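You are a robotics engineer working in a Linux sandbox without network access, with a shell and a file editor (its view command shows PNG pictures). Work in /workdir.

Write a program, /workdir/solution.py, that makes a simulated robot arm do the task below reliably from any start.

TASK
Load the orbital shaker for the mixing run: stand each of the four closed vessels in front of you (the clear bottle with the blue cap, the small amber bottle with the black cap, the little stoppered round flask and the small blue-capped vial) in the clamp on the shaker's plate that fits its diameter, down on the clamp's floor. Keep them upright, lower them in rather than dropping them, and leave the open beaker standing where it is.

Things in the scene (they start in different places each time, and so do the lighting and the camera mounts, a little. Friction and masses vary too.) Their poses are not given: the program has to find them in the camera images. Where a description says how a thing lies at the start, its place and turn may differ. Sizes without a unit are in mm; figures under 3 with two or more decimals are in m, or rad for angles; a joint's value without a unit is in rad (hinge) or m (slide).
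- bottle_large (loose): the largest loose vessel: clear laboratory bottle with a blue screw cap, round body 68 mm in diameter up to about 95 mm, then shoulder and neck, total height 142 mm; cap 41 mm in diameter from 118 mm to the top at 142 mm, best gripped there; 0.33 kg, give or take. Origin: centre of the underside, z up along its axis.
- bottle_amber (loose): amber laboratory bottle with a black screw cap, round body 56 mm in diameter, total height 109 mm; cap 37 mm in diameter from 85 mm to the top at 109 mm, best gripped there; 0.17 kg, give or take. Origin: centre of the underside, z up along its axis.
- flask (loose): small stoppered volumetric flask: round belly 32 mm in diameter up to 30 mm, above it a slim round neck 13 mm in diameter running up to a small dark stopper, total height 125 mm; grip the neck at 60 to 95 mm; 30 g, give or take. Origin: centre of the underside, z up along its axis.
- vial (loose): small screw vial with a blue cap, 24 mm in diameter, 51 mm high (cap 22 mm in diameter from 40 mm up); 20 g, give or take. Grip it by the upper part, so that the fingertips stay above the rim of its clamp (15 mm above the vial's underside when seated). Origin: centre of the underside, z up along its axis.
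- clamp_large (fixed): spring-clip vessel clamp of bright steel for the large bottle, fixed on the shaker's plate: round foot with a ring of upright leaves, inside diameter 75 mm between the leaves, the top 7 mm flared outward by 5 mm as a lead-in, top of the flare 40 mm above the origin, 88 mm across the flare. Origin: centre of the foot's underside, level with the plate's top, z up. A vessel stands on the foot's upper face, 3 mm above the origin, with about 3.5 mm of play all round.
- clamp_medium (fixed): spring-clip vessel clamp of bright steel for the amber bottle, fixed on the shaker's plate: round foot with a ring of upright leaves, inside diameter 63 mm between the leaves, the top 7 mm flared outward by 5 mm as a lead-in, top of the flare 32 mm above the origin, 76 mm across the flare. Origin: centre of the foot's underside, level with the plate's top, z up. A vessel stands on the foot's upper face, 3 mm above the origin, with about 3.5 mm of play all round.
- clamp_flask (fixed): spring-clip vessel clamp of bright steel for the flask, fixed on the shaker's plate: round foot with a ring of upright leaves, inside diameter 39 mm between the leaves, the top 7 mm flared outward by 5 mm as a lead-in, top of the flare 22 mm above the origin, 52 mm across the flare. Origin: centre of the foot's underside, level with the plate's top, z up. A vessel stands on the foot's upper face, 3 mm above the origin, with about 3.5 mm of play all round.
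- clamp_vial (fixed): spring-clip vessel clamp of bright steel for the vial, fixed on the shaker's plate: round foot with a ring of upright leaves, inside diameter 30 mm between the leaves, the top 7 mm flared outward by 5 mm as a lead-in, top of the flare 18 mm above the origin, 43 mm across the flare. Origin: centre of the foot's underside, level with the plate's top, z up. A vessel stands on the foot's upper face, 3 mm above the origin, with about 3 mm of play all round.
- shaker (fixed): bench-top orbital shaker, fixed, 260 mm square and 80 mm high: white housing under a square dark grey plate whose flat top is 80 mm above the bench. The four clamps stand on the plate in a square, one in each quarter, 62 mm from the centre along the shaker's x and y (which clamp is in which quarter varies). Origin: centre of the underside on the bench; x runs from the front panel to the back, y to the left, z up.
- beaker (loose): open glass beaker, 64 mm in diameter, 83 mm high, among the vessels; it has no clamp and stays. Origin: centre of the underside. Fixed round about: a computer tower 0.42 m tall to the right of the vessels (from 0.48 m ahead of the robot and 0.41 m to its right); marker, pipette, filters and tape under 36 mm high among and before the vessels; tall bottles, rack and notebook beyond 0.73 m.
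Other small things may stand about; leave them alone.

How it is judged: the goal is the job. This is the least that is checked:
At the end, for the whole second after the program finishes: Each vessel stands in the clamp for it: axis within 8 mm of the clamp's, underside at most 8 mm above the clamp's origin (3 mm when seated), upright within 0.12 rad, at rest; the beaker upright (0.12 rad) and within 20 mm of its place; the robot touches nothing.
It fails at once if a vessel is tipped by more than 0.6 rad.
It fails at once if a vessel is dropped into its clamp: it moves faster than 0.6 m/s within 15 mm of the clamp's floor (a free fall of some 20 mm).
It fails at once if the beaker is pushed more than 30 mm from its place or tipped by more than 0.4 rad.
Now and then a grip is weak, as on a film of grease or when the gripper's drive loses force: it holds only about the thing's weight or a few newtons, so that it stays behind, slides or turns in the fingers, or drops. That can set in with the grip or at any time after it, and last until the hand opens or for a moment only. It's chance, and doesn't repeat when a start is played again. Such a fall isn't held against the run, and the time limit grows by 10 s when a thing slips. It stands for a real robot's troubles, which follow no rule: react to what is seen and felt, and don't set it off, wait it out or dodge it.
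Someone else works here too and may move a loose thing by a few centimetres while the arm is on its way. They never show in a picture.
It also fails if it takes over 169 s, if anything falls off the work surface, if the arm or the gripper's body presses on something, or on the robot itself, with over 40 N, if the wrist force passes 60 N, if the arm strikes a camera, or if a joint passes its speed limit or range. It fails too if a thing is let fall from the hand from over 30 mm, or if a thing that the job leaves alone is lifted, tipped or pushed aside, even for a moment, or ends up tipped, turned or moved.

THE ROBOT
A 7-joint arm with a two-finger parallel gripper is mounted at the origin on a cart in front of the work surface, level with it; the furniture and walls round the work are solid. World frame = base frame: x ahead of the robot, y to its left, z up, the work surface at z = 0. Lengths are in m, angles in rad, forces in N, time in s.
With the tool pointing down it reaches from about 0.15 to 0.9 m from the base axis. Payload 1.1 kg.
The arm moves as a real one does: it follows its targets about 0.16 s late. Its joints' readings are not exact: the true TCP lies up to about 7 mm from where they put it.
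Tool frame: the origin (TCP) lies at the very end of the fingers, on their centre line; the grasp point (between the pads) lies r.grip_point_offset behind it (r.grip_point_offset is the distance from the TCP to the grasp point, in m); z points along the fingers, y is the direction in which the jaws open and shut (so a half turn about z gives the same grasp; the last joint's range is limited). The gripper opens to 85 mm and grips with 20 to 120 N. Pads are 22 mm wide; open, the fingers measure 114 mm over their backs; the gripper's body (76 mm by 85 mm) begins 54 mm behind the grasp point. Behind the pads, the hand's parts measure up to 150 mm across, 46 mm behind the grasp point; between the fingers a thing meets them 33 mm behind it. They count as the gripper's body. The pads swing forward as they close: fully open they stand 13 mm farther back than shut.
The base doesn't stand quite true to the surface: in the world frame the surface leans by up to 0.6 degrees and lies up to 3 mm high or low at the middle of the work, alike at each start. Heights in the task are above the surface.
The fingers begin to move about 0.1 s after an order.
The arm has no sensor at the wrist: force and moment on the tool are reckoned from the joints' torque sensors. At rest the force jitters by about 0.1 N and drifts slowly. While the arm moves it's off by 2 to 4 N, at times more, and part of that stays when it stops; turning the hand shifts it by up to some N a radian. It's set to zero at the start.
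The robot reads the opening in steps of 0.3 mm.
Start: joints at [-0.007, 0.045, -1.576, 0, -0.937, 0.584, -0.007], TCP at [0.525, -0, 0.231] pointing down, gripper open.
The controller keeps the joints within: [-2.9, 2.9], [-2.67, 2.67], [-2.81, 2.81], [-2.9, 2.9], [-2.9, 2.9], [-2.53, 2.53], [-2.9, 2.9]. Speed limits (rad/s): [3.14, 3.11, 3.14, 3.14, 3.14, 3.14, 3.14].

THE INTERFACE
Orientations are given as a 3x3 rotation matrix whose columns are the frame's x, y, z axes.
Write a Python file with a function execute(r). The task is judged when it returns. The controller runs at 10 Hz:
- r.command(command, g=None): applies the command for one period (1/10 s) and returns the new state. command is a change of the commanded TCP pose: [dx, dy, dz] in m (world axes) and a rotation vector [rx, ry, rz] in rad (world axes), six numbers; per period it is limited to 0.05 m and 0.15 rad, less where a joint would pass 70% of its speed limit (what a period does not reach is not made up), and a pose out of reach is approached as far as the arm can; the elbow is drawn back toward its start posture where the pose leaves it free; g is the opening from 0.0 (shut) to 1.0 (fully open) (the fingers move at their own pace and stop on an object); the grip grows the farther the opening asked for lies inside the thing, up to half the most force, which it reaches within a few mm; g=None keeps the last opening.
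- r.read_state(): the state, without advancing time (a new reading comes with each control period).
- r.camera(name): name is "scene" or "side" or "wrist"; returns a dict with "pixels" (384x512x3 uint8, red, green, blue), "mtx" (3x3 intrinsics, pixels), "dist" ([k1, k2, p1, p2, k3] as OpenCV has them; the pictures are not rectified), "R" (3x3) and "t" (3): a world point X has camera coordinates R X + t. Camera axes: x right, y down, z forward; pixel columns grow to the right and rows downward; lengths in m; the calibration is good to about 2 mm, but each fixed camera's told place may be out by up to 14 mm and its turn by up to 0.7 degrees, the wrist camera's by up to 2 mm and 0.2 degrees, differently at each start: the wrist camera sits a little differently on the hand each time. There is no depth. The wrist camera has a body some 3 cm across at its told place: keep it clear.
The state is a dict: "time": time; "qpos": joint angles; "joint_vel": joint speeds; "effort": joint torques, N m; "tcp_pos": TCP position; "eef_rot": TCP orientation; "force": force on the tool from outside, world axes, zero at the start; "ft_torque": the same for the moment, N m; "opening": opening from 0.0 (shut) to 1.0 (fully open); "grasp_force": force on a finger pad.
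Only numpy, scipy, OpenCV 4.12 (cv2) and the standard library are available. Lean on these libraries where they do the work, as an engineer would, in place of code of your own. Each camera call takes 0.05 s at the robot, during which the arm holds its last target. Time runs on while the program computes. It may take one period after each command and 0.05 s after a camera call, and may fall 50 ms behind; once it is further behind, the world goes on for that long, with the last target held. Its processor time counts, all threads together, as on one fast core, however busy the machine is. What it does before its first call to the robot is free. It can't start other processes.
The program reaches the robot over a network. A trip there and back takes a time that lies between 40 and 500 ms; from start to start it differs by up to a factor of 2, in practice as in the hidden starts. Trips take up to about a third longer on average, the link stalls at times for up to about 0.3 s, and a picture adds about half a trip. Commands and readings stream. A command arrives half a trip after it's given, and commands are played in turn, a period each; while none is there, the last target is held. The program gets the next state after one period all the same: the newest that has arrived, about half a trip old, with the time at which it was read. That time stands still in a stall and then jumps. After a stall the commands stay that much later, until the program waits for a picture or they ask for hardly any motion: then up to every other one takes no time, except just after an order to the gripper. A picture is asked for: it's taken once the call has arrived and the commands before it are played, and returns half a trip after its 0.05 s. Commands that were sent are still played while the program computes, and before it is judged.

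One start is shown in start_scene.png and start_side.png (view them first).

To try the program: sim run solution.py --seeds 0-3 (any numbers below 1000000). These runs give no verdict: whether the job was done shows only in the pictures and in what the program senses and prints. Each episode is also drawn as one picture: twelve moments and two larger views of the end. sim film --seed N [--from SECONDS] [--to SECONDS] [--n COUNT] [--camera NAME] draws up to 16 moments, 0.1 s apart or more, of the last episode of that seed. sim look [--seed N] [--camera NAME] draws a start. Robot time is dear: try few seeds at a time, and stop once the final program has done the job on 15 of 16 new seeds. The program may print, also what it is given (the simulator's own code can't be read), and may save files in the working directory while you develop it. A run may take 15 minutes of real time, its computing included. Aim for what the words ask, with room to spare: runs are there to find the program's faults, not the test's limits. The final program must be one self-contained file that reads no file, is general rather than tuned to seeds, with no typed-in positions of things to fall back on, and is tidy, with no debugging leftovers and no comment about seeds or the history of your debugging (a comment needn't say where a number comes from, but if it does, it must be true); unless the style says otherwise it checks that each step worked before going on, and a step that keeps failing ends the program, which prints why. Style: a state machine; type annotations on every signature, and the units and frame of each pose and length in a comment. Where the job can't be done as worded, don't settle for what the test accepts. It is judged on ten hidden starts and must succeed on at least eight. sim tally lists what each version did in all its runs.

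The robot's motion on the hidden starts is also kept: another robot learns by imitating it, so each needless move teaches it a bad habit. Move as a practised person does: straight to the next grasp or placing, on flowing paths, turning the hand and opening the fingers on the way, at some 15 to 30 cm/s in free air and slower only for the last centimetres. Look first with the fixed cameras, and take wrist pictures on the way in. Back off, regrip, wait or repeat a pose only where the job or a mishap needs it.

View /workdir/start_scene.png

View /workdir/start_side.png

```bash
cd /workdir; ls -la; sim --help; sim run --help; sim look --help; sim film --help; nproc; python3 -V; python3 -c "import cv2,scipy,numpy;print(cv2.__version__,scipy.__version__,numpy.__version__)"
```

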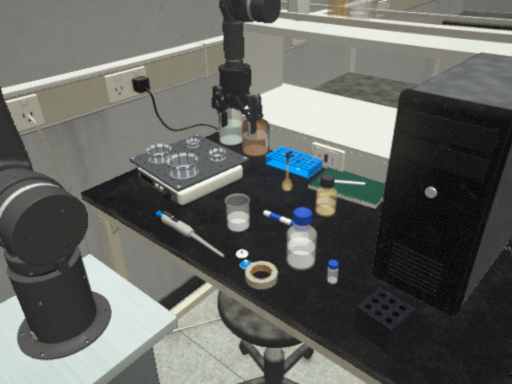

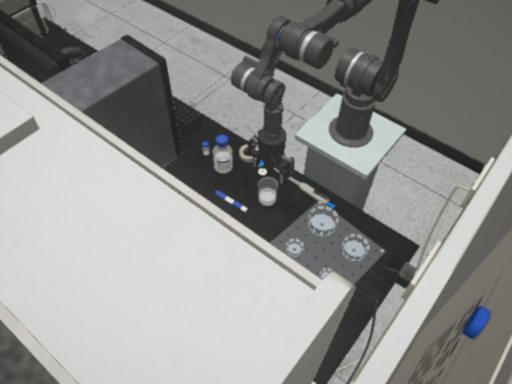

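```text
total 560
drwxr-xr-x  3 agent agent   4096 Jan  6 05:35 .
drwxr-xr-x 23 root  root    4096 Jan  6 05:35 ..
drwxr-xr-x  2 agent agent   4096 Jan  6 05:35 pics
-rw-r--r--  1 agent agent 326207 Jan  1  1970 start_scene.png
-rw-r--r--  1 agent agent 230373 Jan  1  1970 start_side.png
usage: sim [-h] {run,look,film,tally} ...

positional arguments:
  {run,look,film,tally}

options:
  -h, --help            show this help message and exit
usage: sim run [-h] [--seeds SEEDS] [--film] program

positional arguments:
  program

options:
  -h, --help     show this help message and exit
  --seeds SEEDS
  --film
usage: sim look [-h] [--seed SEED] [--camera CAMERA]

options:
  -h, --help       show this help message and exit
  --seed SEED
  --camera CAMERA
usage: sim film [-h] [--seed SEED] [--from START] [--to STOP] [--n N]
                [--camera CAMERA]

options:
  -h, --help       show this help message and exit
  --seed SEED
  --from START
  --to STOP
  --n N
  --camera CAMERA
4
Python 3.13.15
4.12.0 1.16.1 2.3.5
```

```bash
cd /workdir; for s in 1 2; do sim look --seed $s; done; sim look --seed 1 --camera wrist; ls -la pics; sim tally
```

```text
picture: /workdir/pics/look_1.png
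picture: /workdir/pics/look_2.png
picture: /workdir/pics/look_3.png
total 928
drwxr-xr-x 2 agent agent   4096 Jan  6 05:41 .
drwxr-xr-x 3 agent agent   4096 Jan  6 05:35 ..
-rw-r--r-- 1 agent agent 325255 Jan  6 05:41 look_1.png
-rw-r--r-- 1 agent agent 328071 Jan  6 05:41 look_2.png
-rw-r--r-- 1 agent agent 280423 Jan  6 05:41 look_3.png
no runs yet
```

View /workdir/pics/look_1.png

View /workdir/pics/look_2.png

View /workdir/pics/look_3.png

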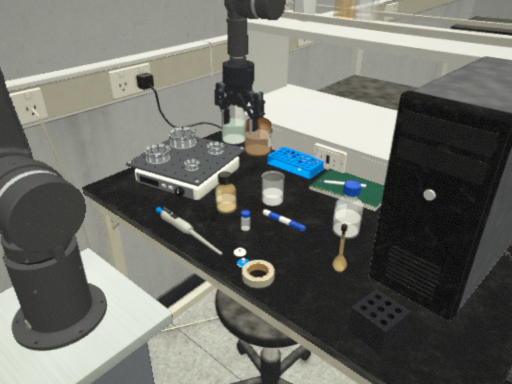

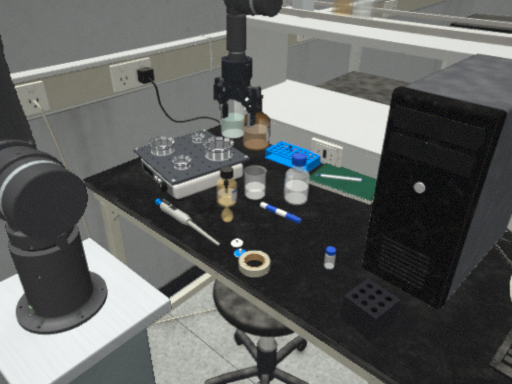

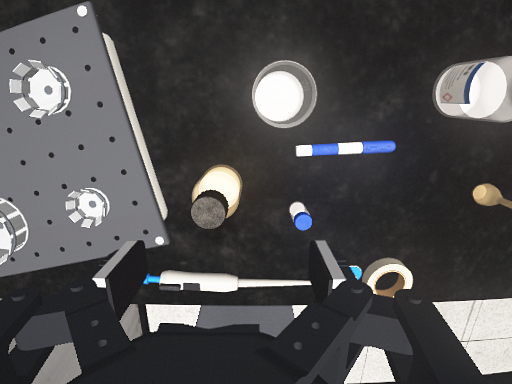

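```bash
cd /workdir; mkdir -p data; cat > probe0.py <<'E'
import numpy as np, pickle, time, os, sys
def execute(r):
    np.set_printoptions(precision=4, suppress=True)
    s=r.read_state(); 
    d={'s':s}
    for n in ('scene','side','wrist'):
        d[n]=r.camera(n); c=d[n]
        print(n,'pos',-np.array(c['R']).T@c['t'], r.read_state()['time'])
    k=len([f for f in os.listdir('data') if f.startswith('s')])
    if k==0:
        print(s, r.grip_point_offset)
        for n in ('scene','side','wrist'): print({a:b for a,b in d[n].items() if a!='pixels'})
    name='data/s%d.pkl'%int(time.time()*1000%1e9)
    pickle.dump(d,open(name,'wb')); print(name)
E
time sim run probe0.py --seeds 0-3; ls data pics
```

```text
seed 0: ran (2.23 s)
  peaks (forces smoothed over 0.04 s; joint_speed as a share of its limit): {'wrist_N': 0.07, 'joint_speed': 0.0}
  printed:
    scene pos [-0.228  -0.7305  0.6572] 0.2167
    side pos [1.1773 0.4644 1.2342] 0.5417
    wrist pos [ 0.5973 -0.0124  0.3731] 0.8333
    data/s215114861.pkl
seed 1: ran (2.0 s)
  peaks (forces smoothed over 0.04 s; joint_speed as a share of its limit): {'wrist_N': 0.07, 'joint_speed': 0.0}
  printed:
    scene pos [-0.2083 -0.7098  0.6523] 0.1833
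    side pos [1.1951 0.4685 1.2584] 0.3833
    wrist pos [ 0.5973 -0.0124  0.3731] 0.6083
    {'time': 0.0, 'qpos': array([-0.0075,  0.0452, -1.5765,  0.0001, -0.9369,  0.5844, -0.0075]), 'joint_vel': array([-0.0009, -0.0001,  0.0006,  0.0005,  0.0006,  0.0005,  0.0003]), 'effort': array([ -0.0822, -29.594 ,  26.7901,  -0.6747,   1.5035,   0.0379,
             0.0289]), 'tcp_pos': array([0.5246, 0.    , 0.2306]), 'eef_rot': array([[ 1.    , -0.    , -0.0015],
           [-0.    , -1.    ,  0.0001],
           [-0.0015, -0.0001, -1.    ]]), 'force': array([0., 0., 0.]), 'ft_torque': array([ 0.002 , -0.0046,  0.0014]), 'grasp_force': 0.0, 'opening': 0.999344262295082} 0.0187
    {'mtx': array([[431.541 ,   0.    , 254.0292],
           [  0.    , 431.541 , 188.367 ],
           [  0.    ,   0.    ,   1.    ]]), 'dist': array([0.0572, 0.    , 0.    , 0.    , 0.    ]), 'R': array([[ 0.6646, -0.7472, -0.0059],
           [-0.3777, -0.3292, -0.8654],
           [ 0.6447,  0.5773, -0.501 ]]), 't': array([-0.3881,  0.2522,  0.8709])}
    {'mtx': array([[454.5565,   0.    , 256.1158],
           [  0.    , 454.5565, 194.404 ],
           [  0.    ,   0.    ,   1.    ]]), 'dist': array([-0.0366,  0.    ,  0.    ,  0.    ,  0.    ]), 'R': array([[-0.6128,  0.7902, -0.0042],
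           [ 0.6381,  0.4918, -0.5924],
           [-0.4661, -0.3658, -0.8056]]), 't': array([ 0.3675, -0.2474,  1.7421])}
    {'mtx': array([[278.5209,   0.    , 253.4411],
           [  0.    , 278.5209, 191.3546],
           [  0.    ,   0.    ,   1.    ]]), 'dist': array([-0.0637,  0.    ,  0.    ,  0.    ,  0.    ]), 'R': array([[-0.0009, -1.    ,  0.0002],
           [-0.958 ,  0.001 ,  0.2869],
           [-0.2869,  0.0001, -0.958 ]]), 't': array([-0.0119,  0.4652,  0.5288])}
    data/s215114721.pkl
seed 2: ran (2.05 s)
  peaks (forces smoothed over 0.04 s; joint_speed as a share of its limit): {'wrist_N': 0.07, 'joint_speed': 0.0}
  printed:
    scene pos [-0.2352 -0.7244  0.6579] 0.2417
    side pos [1.2024 0.4683 1.2549] 0.475
    wrist pos [ 0.5973 -0.0124  0.3731] 0.6667
    data/s215114892.pkl
seed 3: ran (2.06 s)
  peaks (forces smoothed over 0.04 s; joint_speed as a share of its limit): {'wrist_N': 0.07, 'joint_speed': 0.0}
  printed:
    scene pos [-0.223  -0.7109  0.6628] 0.1833
    side pos [1.1767 0.4695 1.253 ] 0.4167
    wrist pos [ 0.5973 -0.0124  0.3731] 0.6833
    data/s215114799.pkl
4 run
data:
s215114721.pkl
s215114799.pkl
s215114861.pkl
s215114892.pkl

pics:
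look_1.png
look_2.png
look_3.png

real	0m5.537s
user	0m0.018s
sys	0m0.028s
```

```bash
cd /workdir; mv data/s215114861.pkl data/seed0.pkl; mv data/s215114721.pkl data/seed1.pkl; mv data/s215114892.pkl data/seed2.pkl; mv data/s215114799.pkl data/seed3.pkl
sed -i 's/if k==0/if False/' probe0.py
sim run probe0.py --seeds 4-15 > o.txt; python3 - <<'E'
import re,os
for l in open('o.txt'):
    m=re.match(r'seed (\d+)',l)
    if m: s=m[1]
    m=re.search(r'data/s\d+.pkl',l)
    if m: os.rename(m[0],f'data/seed{s}.pkl')
import pickle,cv2,numpy as np
D=[pickle.load(open(f'data/seed{i}.pkl','rb')) for i in range(16)]
def mont(ims,c): return np.vstack([np.hstack(ims[i:i+c]) for i in range(0,len(ims),c)])[...,::-1]
cv2.imwrite('m_wrist.png',mont([d['wrist']['pixels'] for d in D],4))
cv2.imwrite('m_scene.png',mont([cv2.resize(d['scene']['pixels'][110:302,110:400],None,fx=1.75,fy=1.75,interpolation=cv2.INTER_CUBIC) for d in D],4))
cv2.imwrite('m_side.png',mont([cv2.resize(d['side']['pixels'][110:302,140:400],None,fx=1.9,fy=1.9,interpolation=cv2.INTER_CUBIC) for d in D],4))
for d in D: print(d['wrist']['mtx'][[0,0,1],[0,2,2]],d['wrist']['dist'][0],d['scene']['mtx'][[0,0,1],[0,2,2]],d['scene']['dist'][0])
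E
grep wrist\ pos o.txt
```

View /workdir/m_wrist.png

View /workdir/m_scene.png

View /workdir/m_side.png

```text
[278.52086362 253.44113277 191.35461328] -0.06365154945572177 [431.54097692 254.02919179 188.36699017] 0.057175607552659165
[278.52086362 253.44113277 191.35461328] -0.06365154945572177 [431.54097692 254.02919179 188.36699017] 0.057175607552659165
[278.52086362 253.44113277 191.35461328] -0.06365154945572177 [431.54097692 254.02919179 188.36699017] 0.057175607552659165
[278.52086362 253.44113277 191.35461328] -0.06365154945572177 [431.54097692 254.02919179 188.36699017] 0.057175607552659165
[278.52086362 253.44113277 191.35461328] -0.06365154945572177 [431.54097692 254.02919179 188.36699017] 0.057175607552659165
[278.52086362 253.44113277 191.35461328] -0.06365154945572177 [431.54097692 254.02919179 188.36699017] 0.057175607552659165
[278.52086362 253.44113277 191.35461328] -0.06365154945572177 [431.54097692 254.02919179 188.36699017] 0.057175607552659165
[278.52086362 253.44113277 191.35461328] -0.06365154945572177 [431.54097692 254.02919179 188.36699017] 0.057175607552659165
[278.52086362 253.44113277 191.35461328] -0.06365154945572177 [431.54097692 254.02919179 188.36699017] 0.057175607552659165
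[278.52086362 253.44113277 191.35461328] -0.06365154945572177 [431.54097692 254.02919179 188.36699017] 0.057175607552659165
[278.52086362 253.44113277 191.35461328] -0.06365154945572177 [431.54097692 254.02919179 188.36699017] 0.057175607552659165
[278.52086362 253.44113277 191.35461328] -0.06365154945572177 [431.54097692 254.02919179 188.36699017] 0.057175607552659165
[278.52086362 253.44113277 191.35461328] -0.06365154945572177 [431.54097692 254.02919179 188.36699017] 0.057175607552659165
[278.52086362 253.44113277 191.35461328] -0.06365154945572177 [431.54097692 254.02919179 188.36699017] 0.057175607552659165
[278.52086362 253.44113277 191.35461328] -0.06365154945572177 [431.54097692 254.02919179 188.36699017] 0.057175607552659165
[278.52086362 253.44113277 191.35461328] -0.06365154945572177 [431.54097692 254.02919179 188.36699017] 0.057175607552659165
    wrist pos [ 0.5973 -0.0124  0.3731] 1.05
    wrist pos [ 0.5973 -0.0124  0.3731] 0.7417
    wrist pos [ 0.5973 -0.0124  0.3731] 0.6167
    wrist pos [ 0.5973 -0.0124  0.3731] 0.8667
    wrist pos [ 0.5973 -0.0124  0.3731] 0.675
    wrist pos [ 0.5973 -0.0124  0.3731] 0.9917
    wrist pos [ 0.5973 -0.0124  0.3731] 0.7833
    wrist pos [ 0.5973 -0.0124  0.3731] 0.6333
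    wrist pos [ 0.5973 -0.0124  0.3731] 0.65
    wrist pos [ 0.5973 -0.0124  0.3731] 0.7667
    wrist pos [ 0.5973 -0.0124  0.3731] 0.9583
    wrist pos [ 0.5973 -0.0124  0.3731] 0.9167
```

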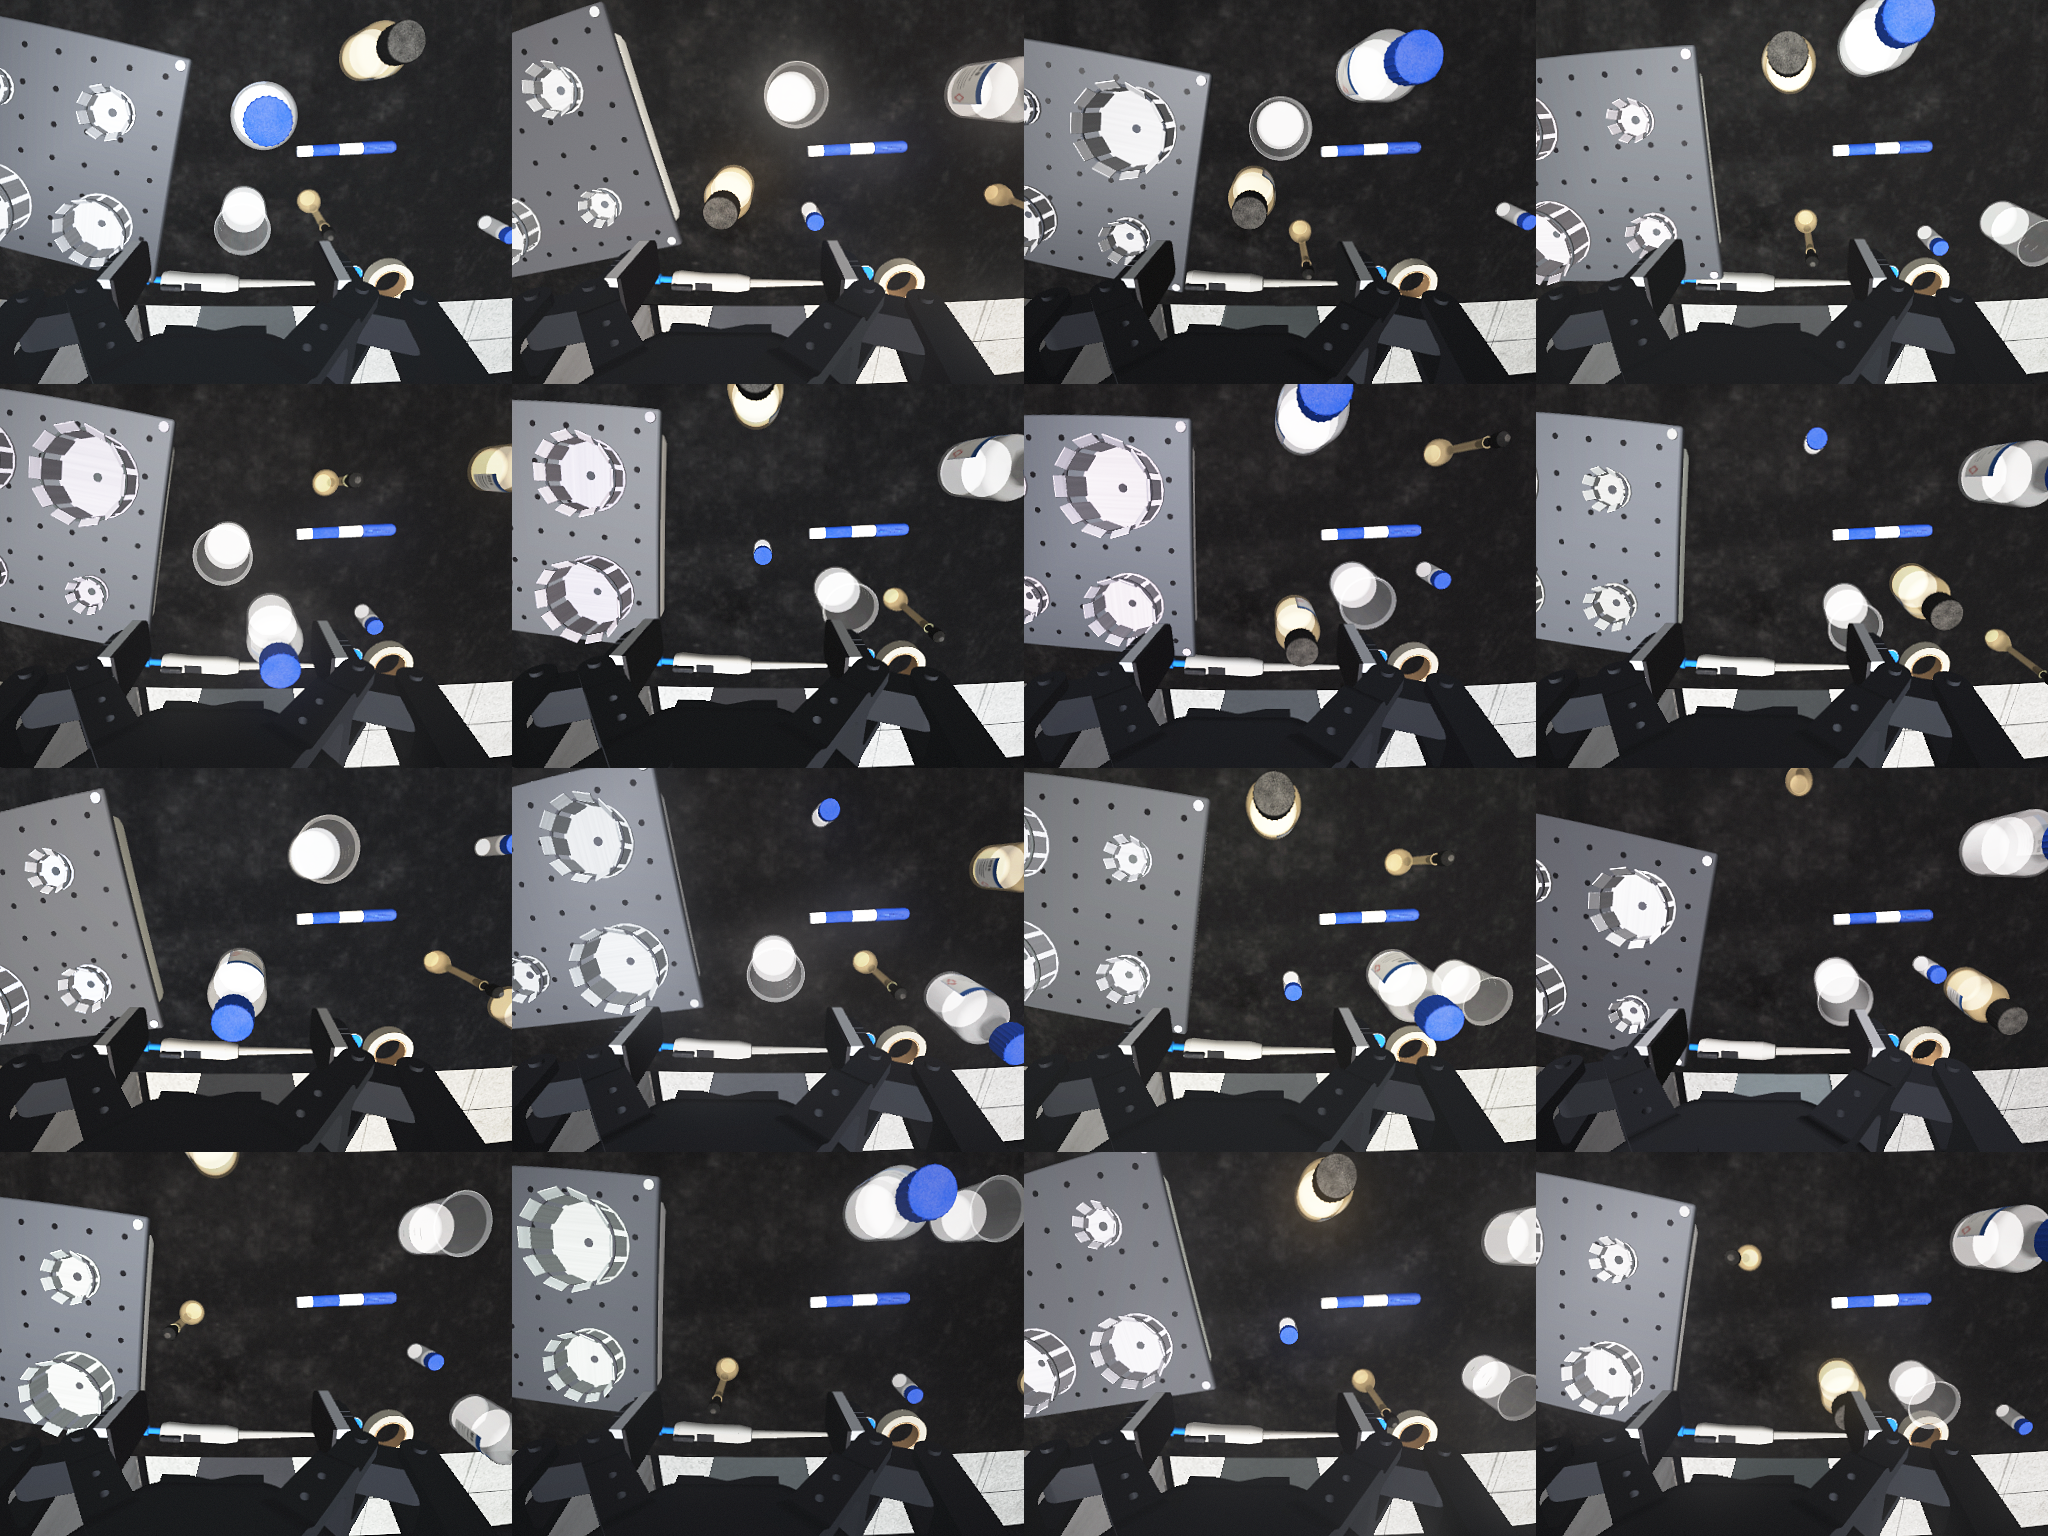

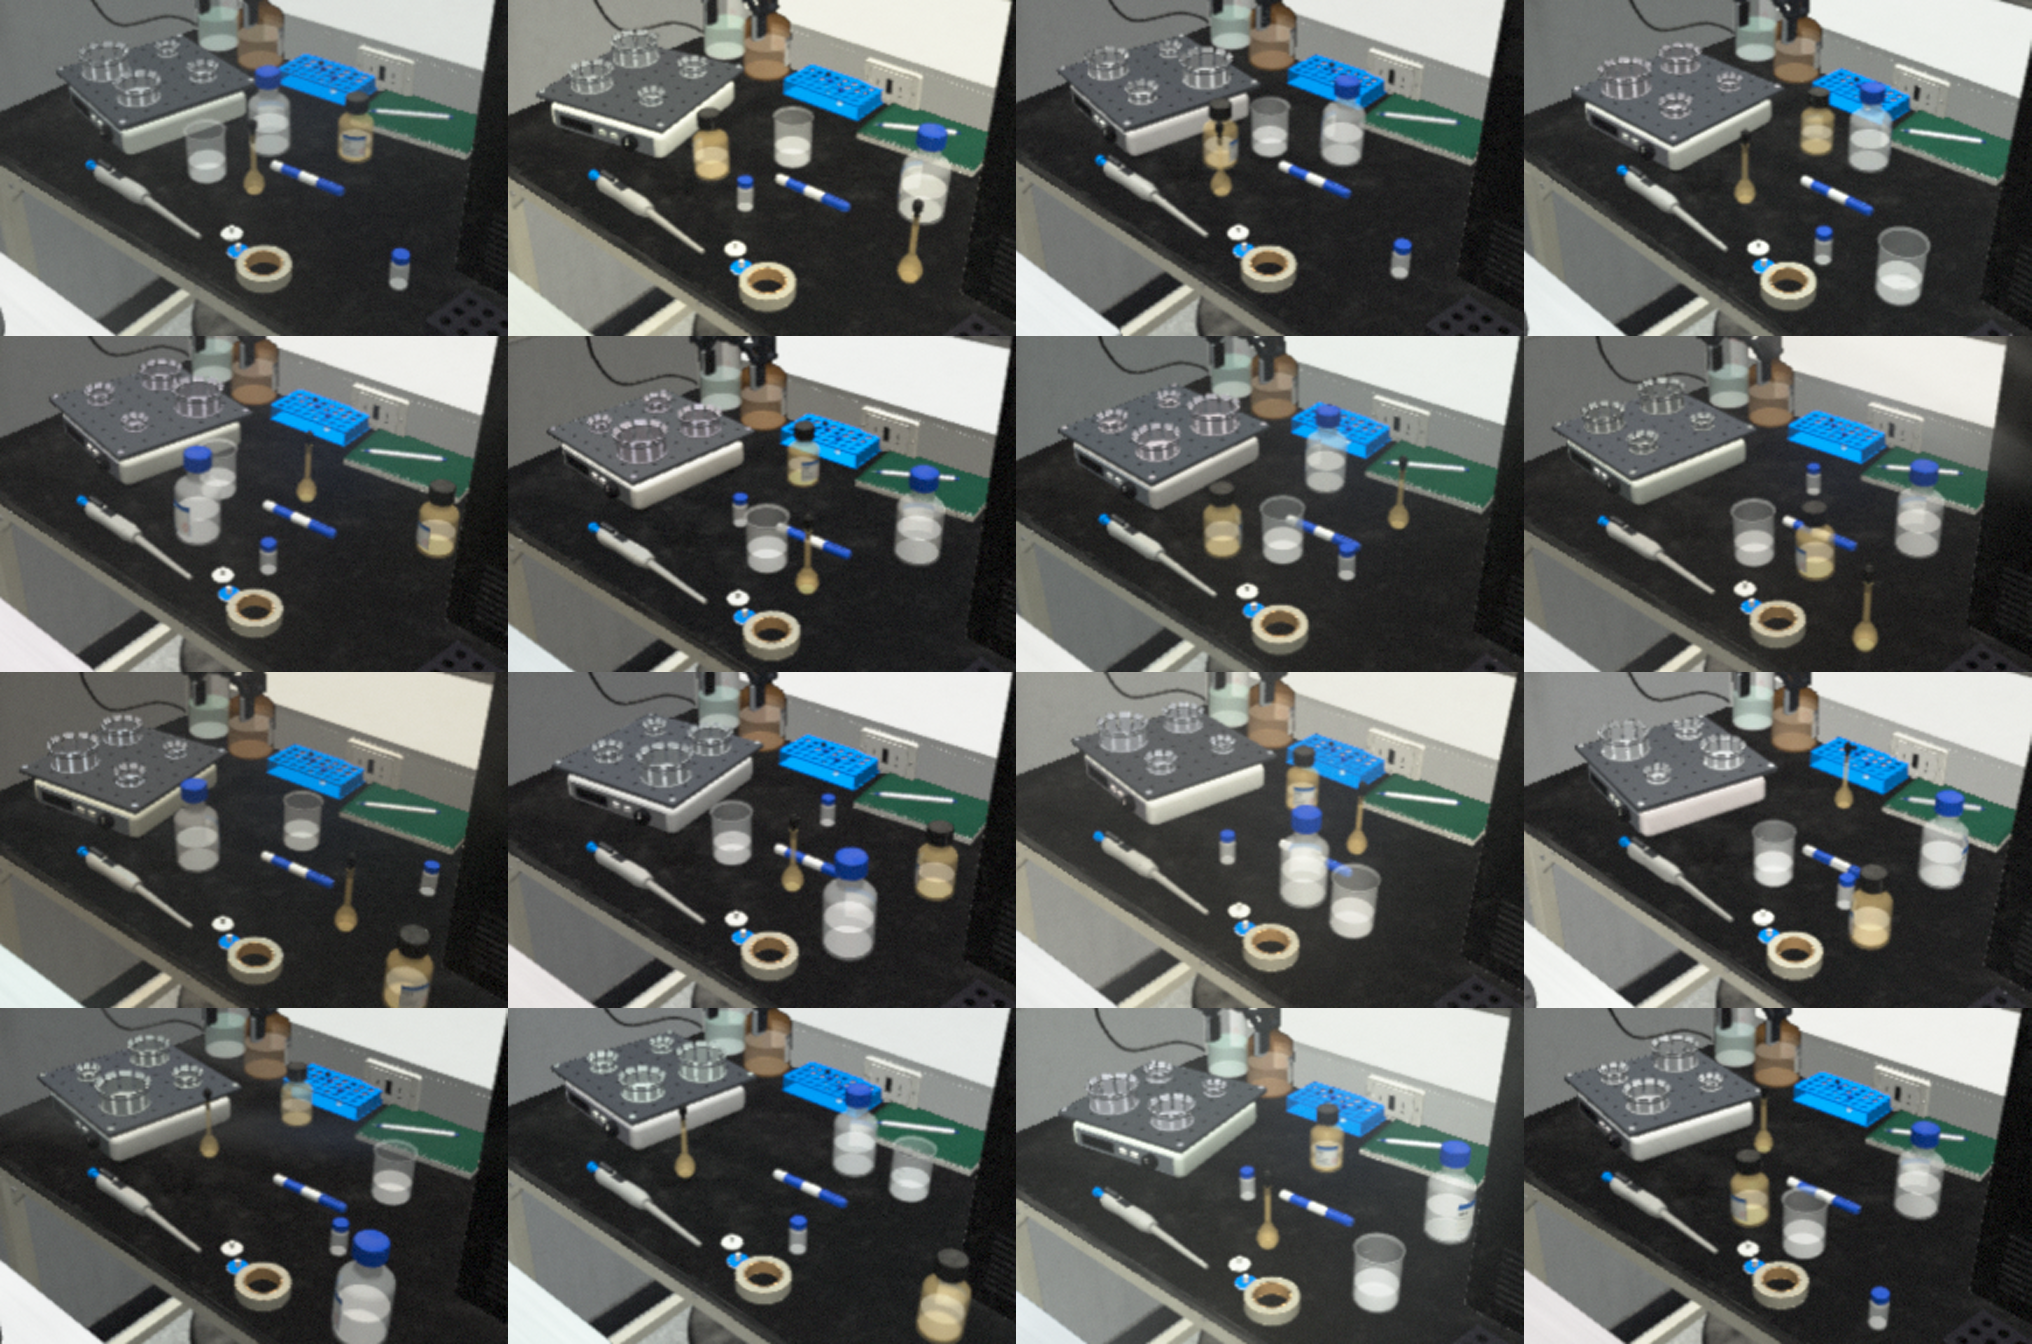

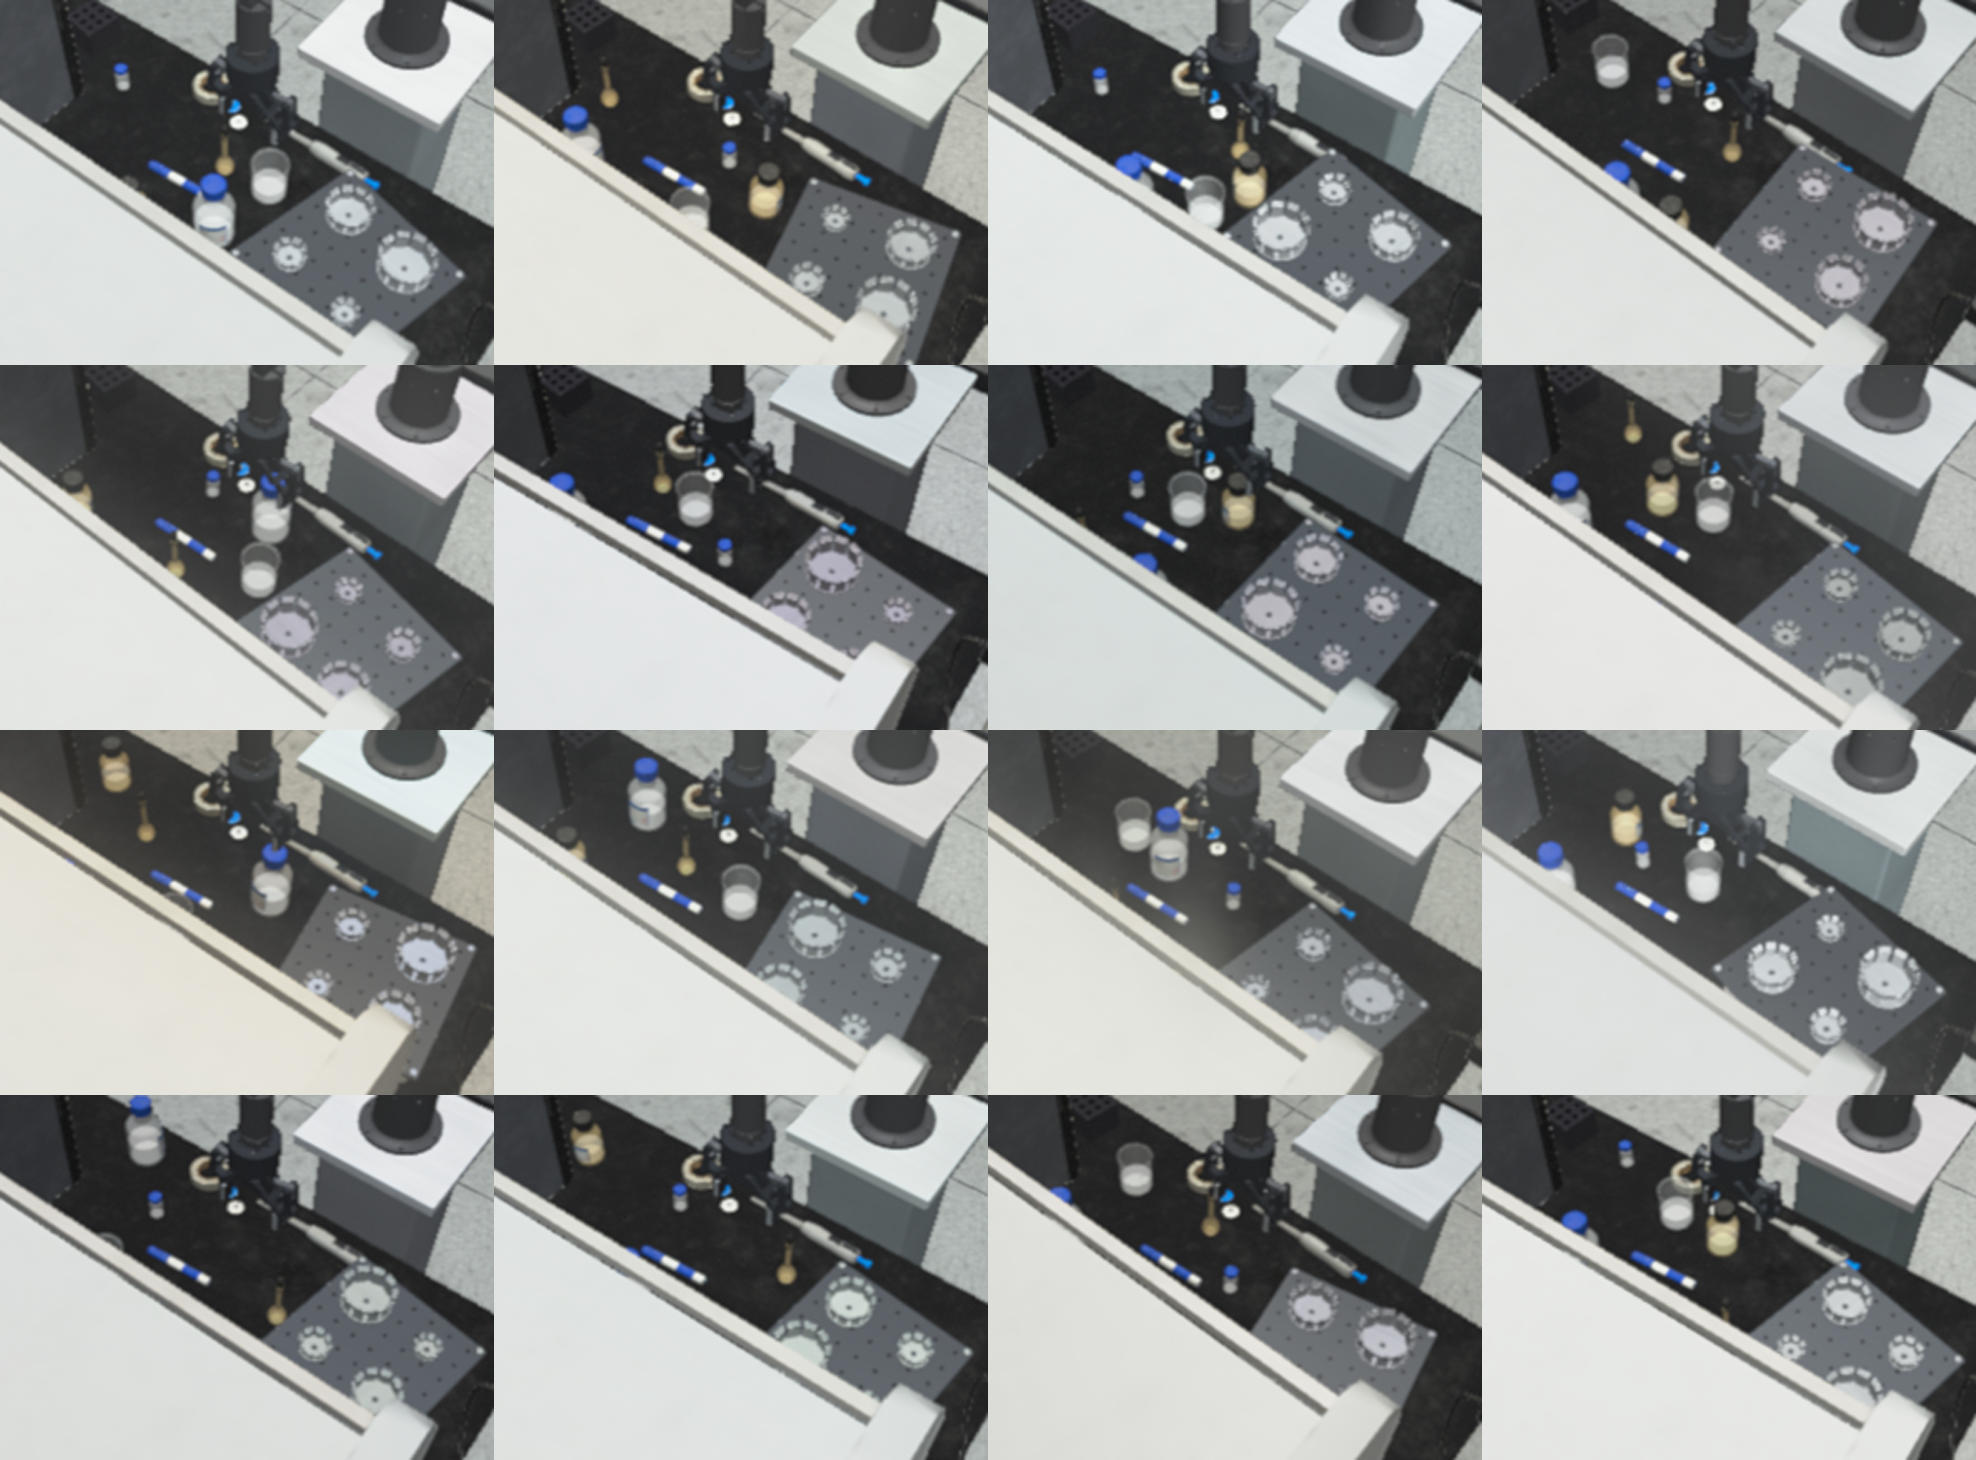

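```bash
cd /workdir; cat > ut.py <<'E'
import pickle,cv2,numpy as np
np.set_printoptions(precision=4, suppress=True,linewidth=170)
def load(i): return pickle.load(open(f'data/seed{i}.pkl','rb'))
def bp(c,uv,z):
    n=cv2.undistortPoints(np.array(uv,float).reshape(-1,1,2),c['mtx'],c['dist']).reshape(-1,2)
    d=np.c_[n,np.ones(len(n))]@c['R']; o=-c['R'].T@c['t']
    return o+d*((z-o[2])/d[:,2])[:,None]
def pj(c,X): return cv2.projectPoints(np.array(X,float).reshape(-1,3),cv2.Rodrigues(c['R'])[0],c['t'],c['mtx'],c['dist'])[0].reshape(-1,2)
def mont(ims,c):
    ims=list(ims)
    while len(ims)%c: ims.append(np.zeros_like(ims[0]))
    return np.vstack([np.hstack(ims[i:i+c]) for i in range(0,len(ims),c)])[...,::-1]
E
python3 - <<'E'
from ut import *
d=load(0);w=d['wrist']
print(bp(w,[268,121],.142),bp(w,[406,41],.109),bp(w,[308,201],.015),bp(w,[509,235],.05),bp(w,[243,228],.083))
print(bp(w,[[112,116],[99,223],[180,66]],.083))
# shelf front edge: scene pts and side pts at candidate heights
for z in (.4,.45,.5,.55,.6):
    print(z,bp(load(1)['scene'],[[290,20],[500,45]],z)[:,:2].ravel(),bp(load(0)['side'],[[140,163],[340,288]],z)[:,:2].ravel())
print('tower',bp(load(1)['scene'],[[370,277],[452,316]],0))
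print('clutter',bp(w,[[297,151],[396,146],[388,280],[355,272],[150,281],[310,285]],0.01))
E
cat > probe1.py <<'E'
import numpy as np, pickle
from scipy.spatial.transform import Rotation as Ro
def execute(r):
    s=r.read_state(); p=np.array(s['tcp_pos']); log=[]; pics=[]
    def go(q,g=None,v=.2,wait=5):
        nonlocal p
        q=np.array(q); n=max(2,int(np.linalg.norm(q-p)/v*15)); p0=p.copy()
        for i in range(1,n+wait+1):
            u=min(1,i/n); u=u*u*(3-2*u); t=p0+(q-p0)*u
            s=r.command(np.r_[t-p,0,0,0],g); p=t; log.append((p.copy(),g,s))
    def pic(tag,n='wrist'):
        c=r.camera(n); pics.append((tag,c,r.read_state(),p.copy()))
    pic('start')
    go([.50,-.08,.17],wait=0); pic('flask moving'); pic('flask')
    go([.50,-.08,.2],wait=0)
    go([.5875,-.025,.18],wait=0); pic('large moving'); pic('large')
    go([.5875,-.025,.25],wait=0)
    go([.53,.22,.25],wait=0); pic('sh moving'); pic('sh')
    go([.53,.22,.17],g=.5,wait=8); pic('sh low')
    go([.53,.22,.17],g=0,wait=10); pic('sh shut')
    pickle.dump((log,pics),open('data/p1.pkl','wb'))
E
```

```text
[[ 0.5875 -0.0242  0.142 ]] [[ 0.6568 -0.1473  0.109 ]] [[ 0.4763 -0.0865  0.015 ]] [[ 0.4382 -0.36    0.05  ]] [[ 0.4671 -0.0005  0.083 ]]
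[[0.5914 0.1328 0.083 ]
 [0.4726 0.1654 0.083 ]
 [0.6379 0.059  0.083 ]]
0.4 [ 1.0708  0.2626  1.0761 -0.4069] [ 0.7898 -0.1941  0.7705  0.3581]
0.45 [ 0.8173  0.0699  0.8216 -0.4669] [ 0.813  -0.1546  0.7949  0.3644]
0.5 [ 0.5638 -0.1228  0.567  -0.527 ] [ 0.8362 -0.1151  0.8193  0.3708]
0.55 [ 0.3103 -0.3155  0.3125 -0.587 ] [ 0.8594 -0.0757  0.8436  0.3772]
0.6 [ 0.0568 -0.5082  0.0579 -0.647 ] [ 0.8827 -0.0362  0.868   0.3835]
tower [[ 0.5073 -0.4114  0.    ]
 [ 0.5125 -0.5851  0.    ]]
clutter [[ 0.5436 -0.0694  0.01  ]
 [ 0.551  -0.2009  0.01  ]
 [ 0.3457 -0.2198  0.01  ]
 [ 0.361  -0.166   0.01  ]
 [ 0.3453  0.1463  0.01  ]
 [ 0.3389 -0.0988  0.01  ]]
```

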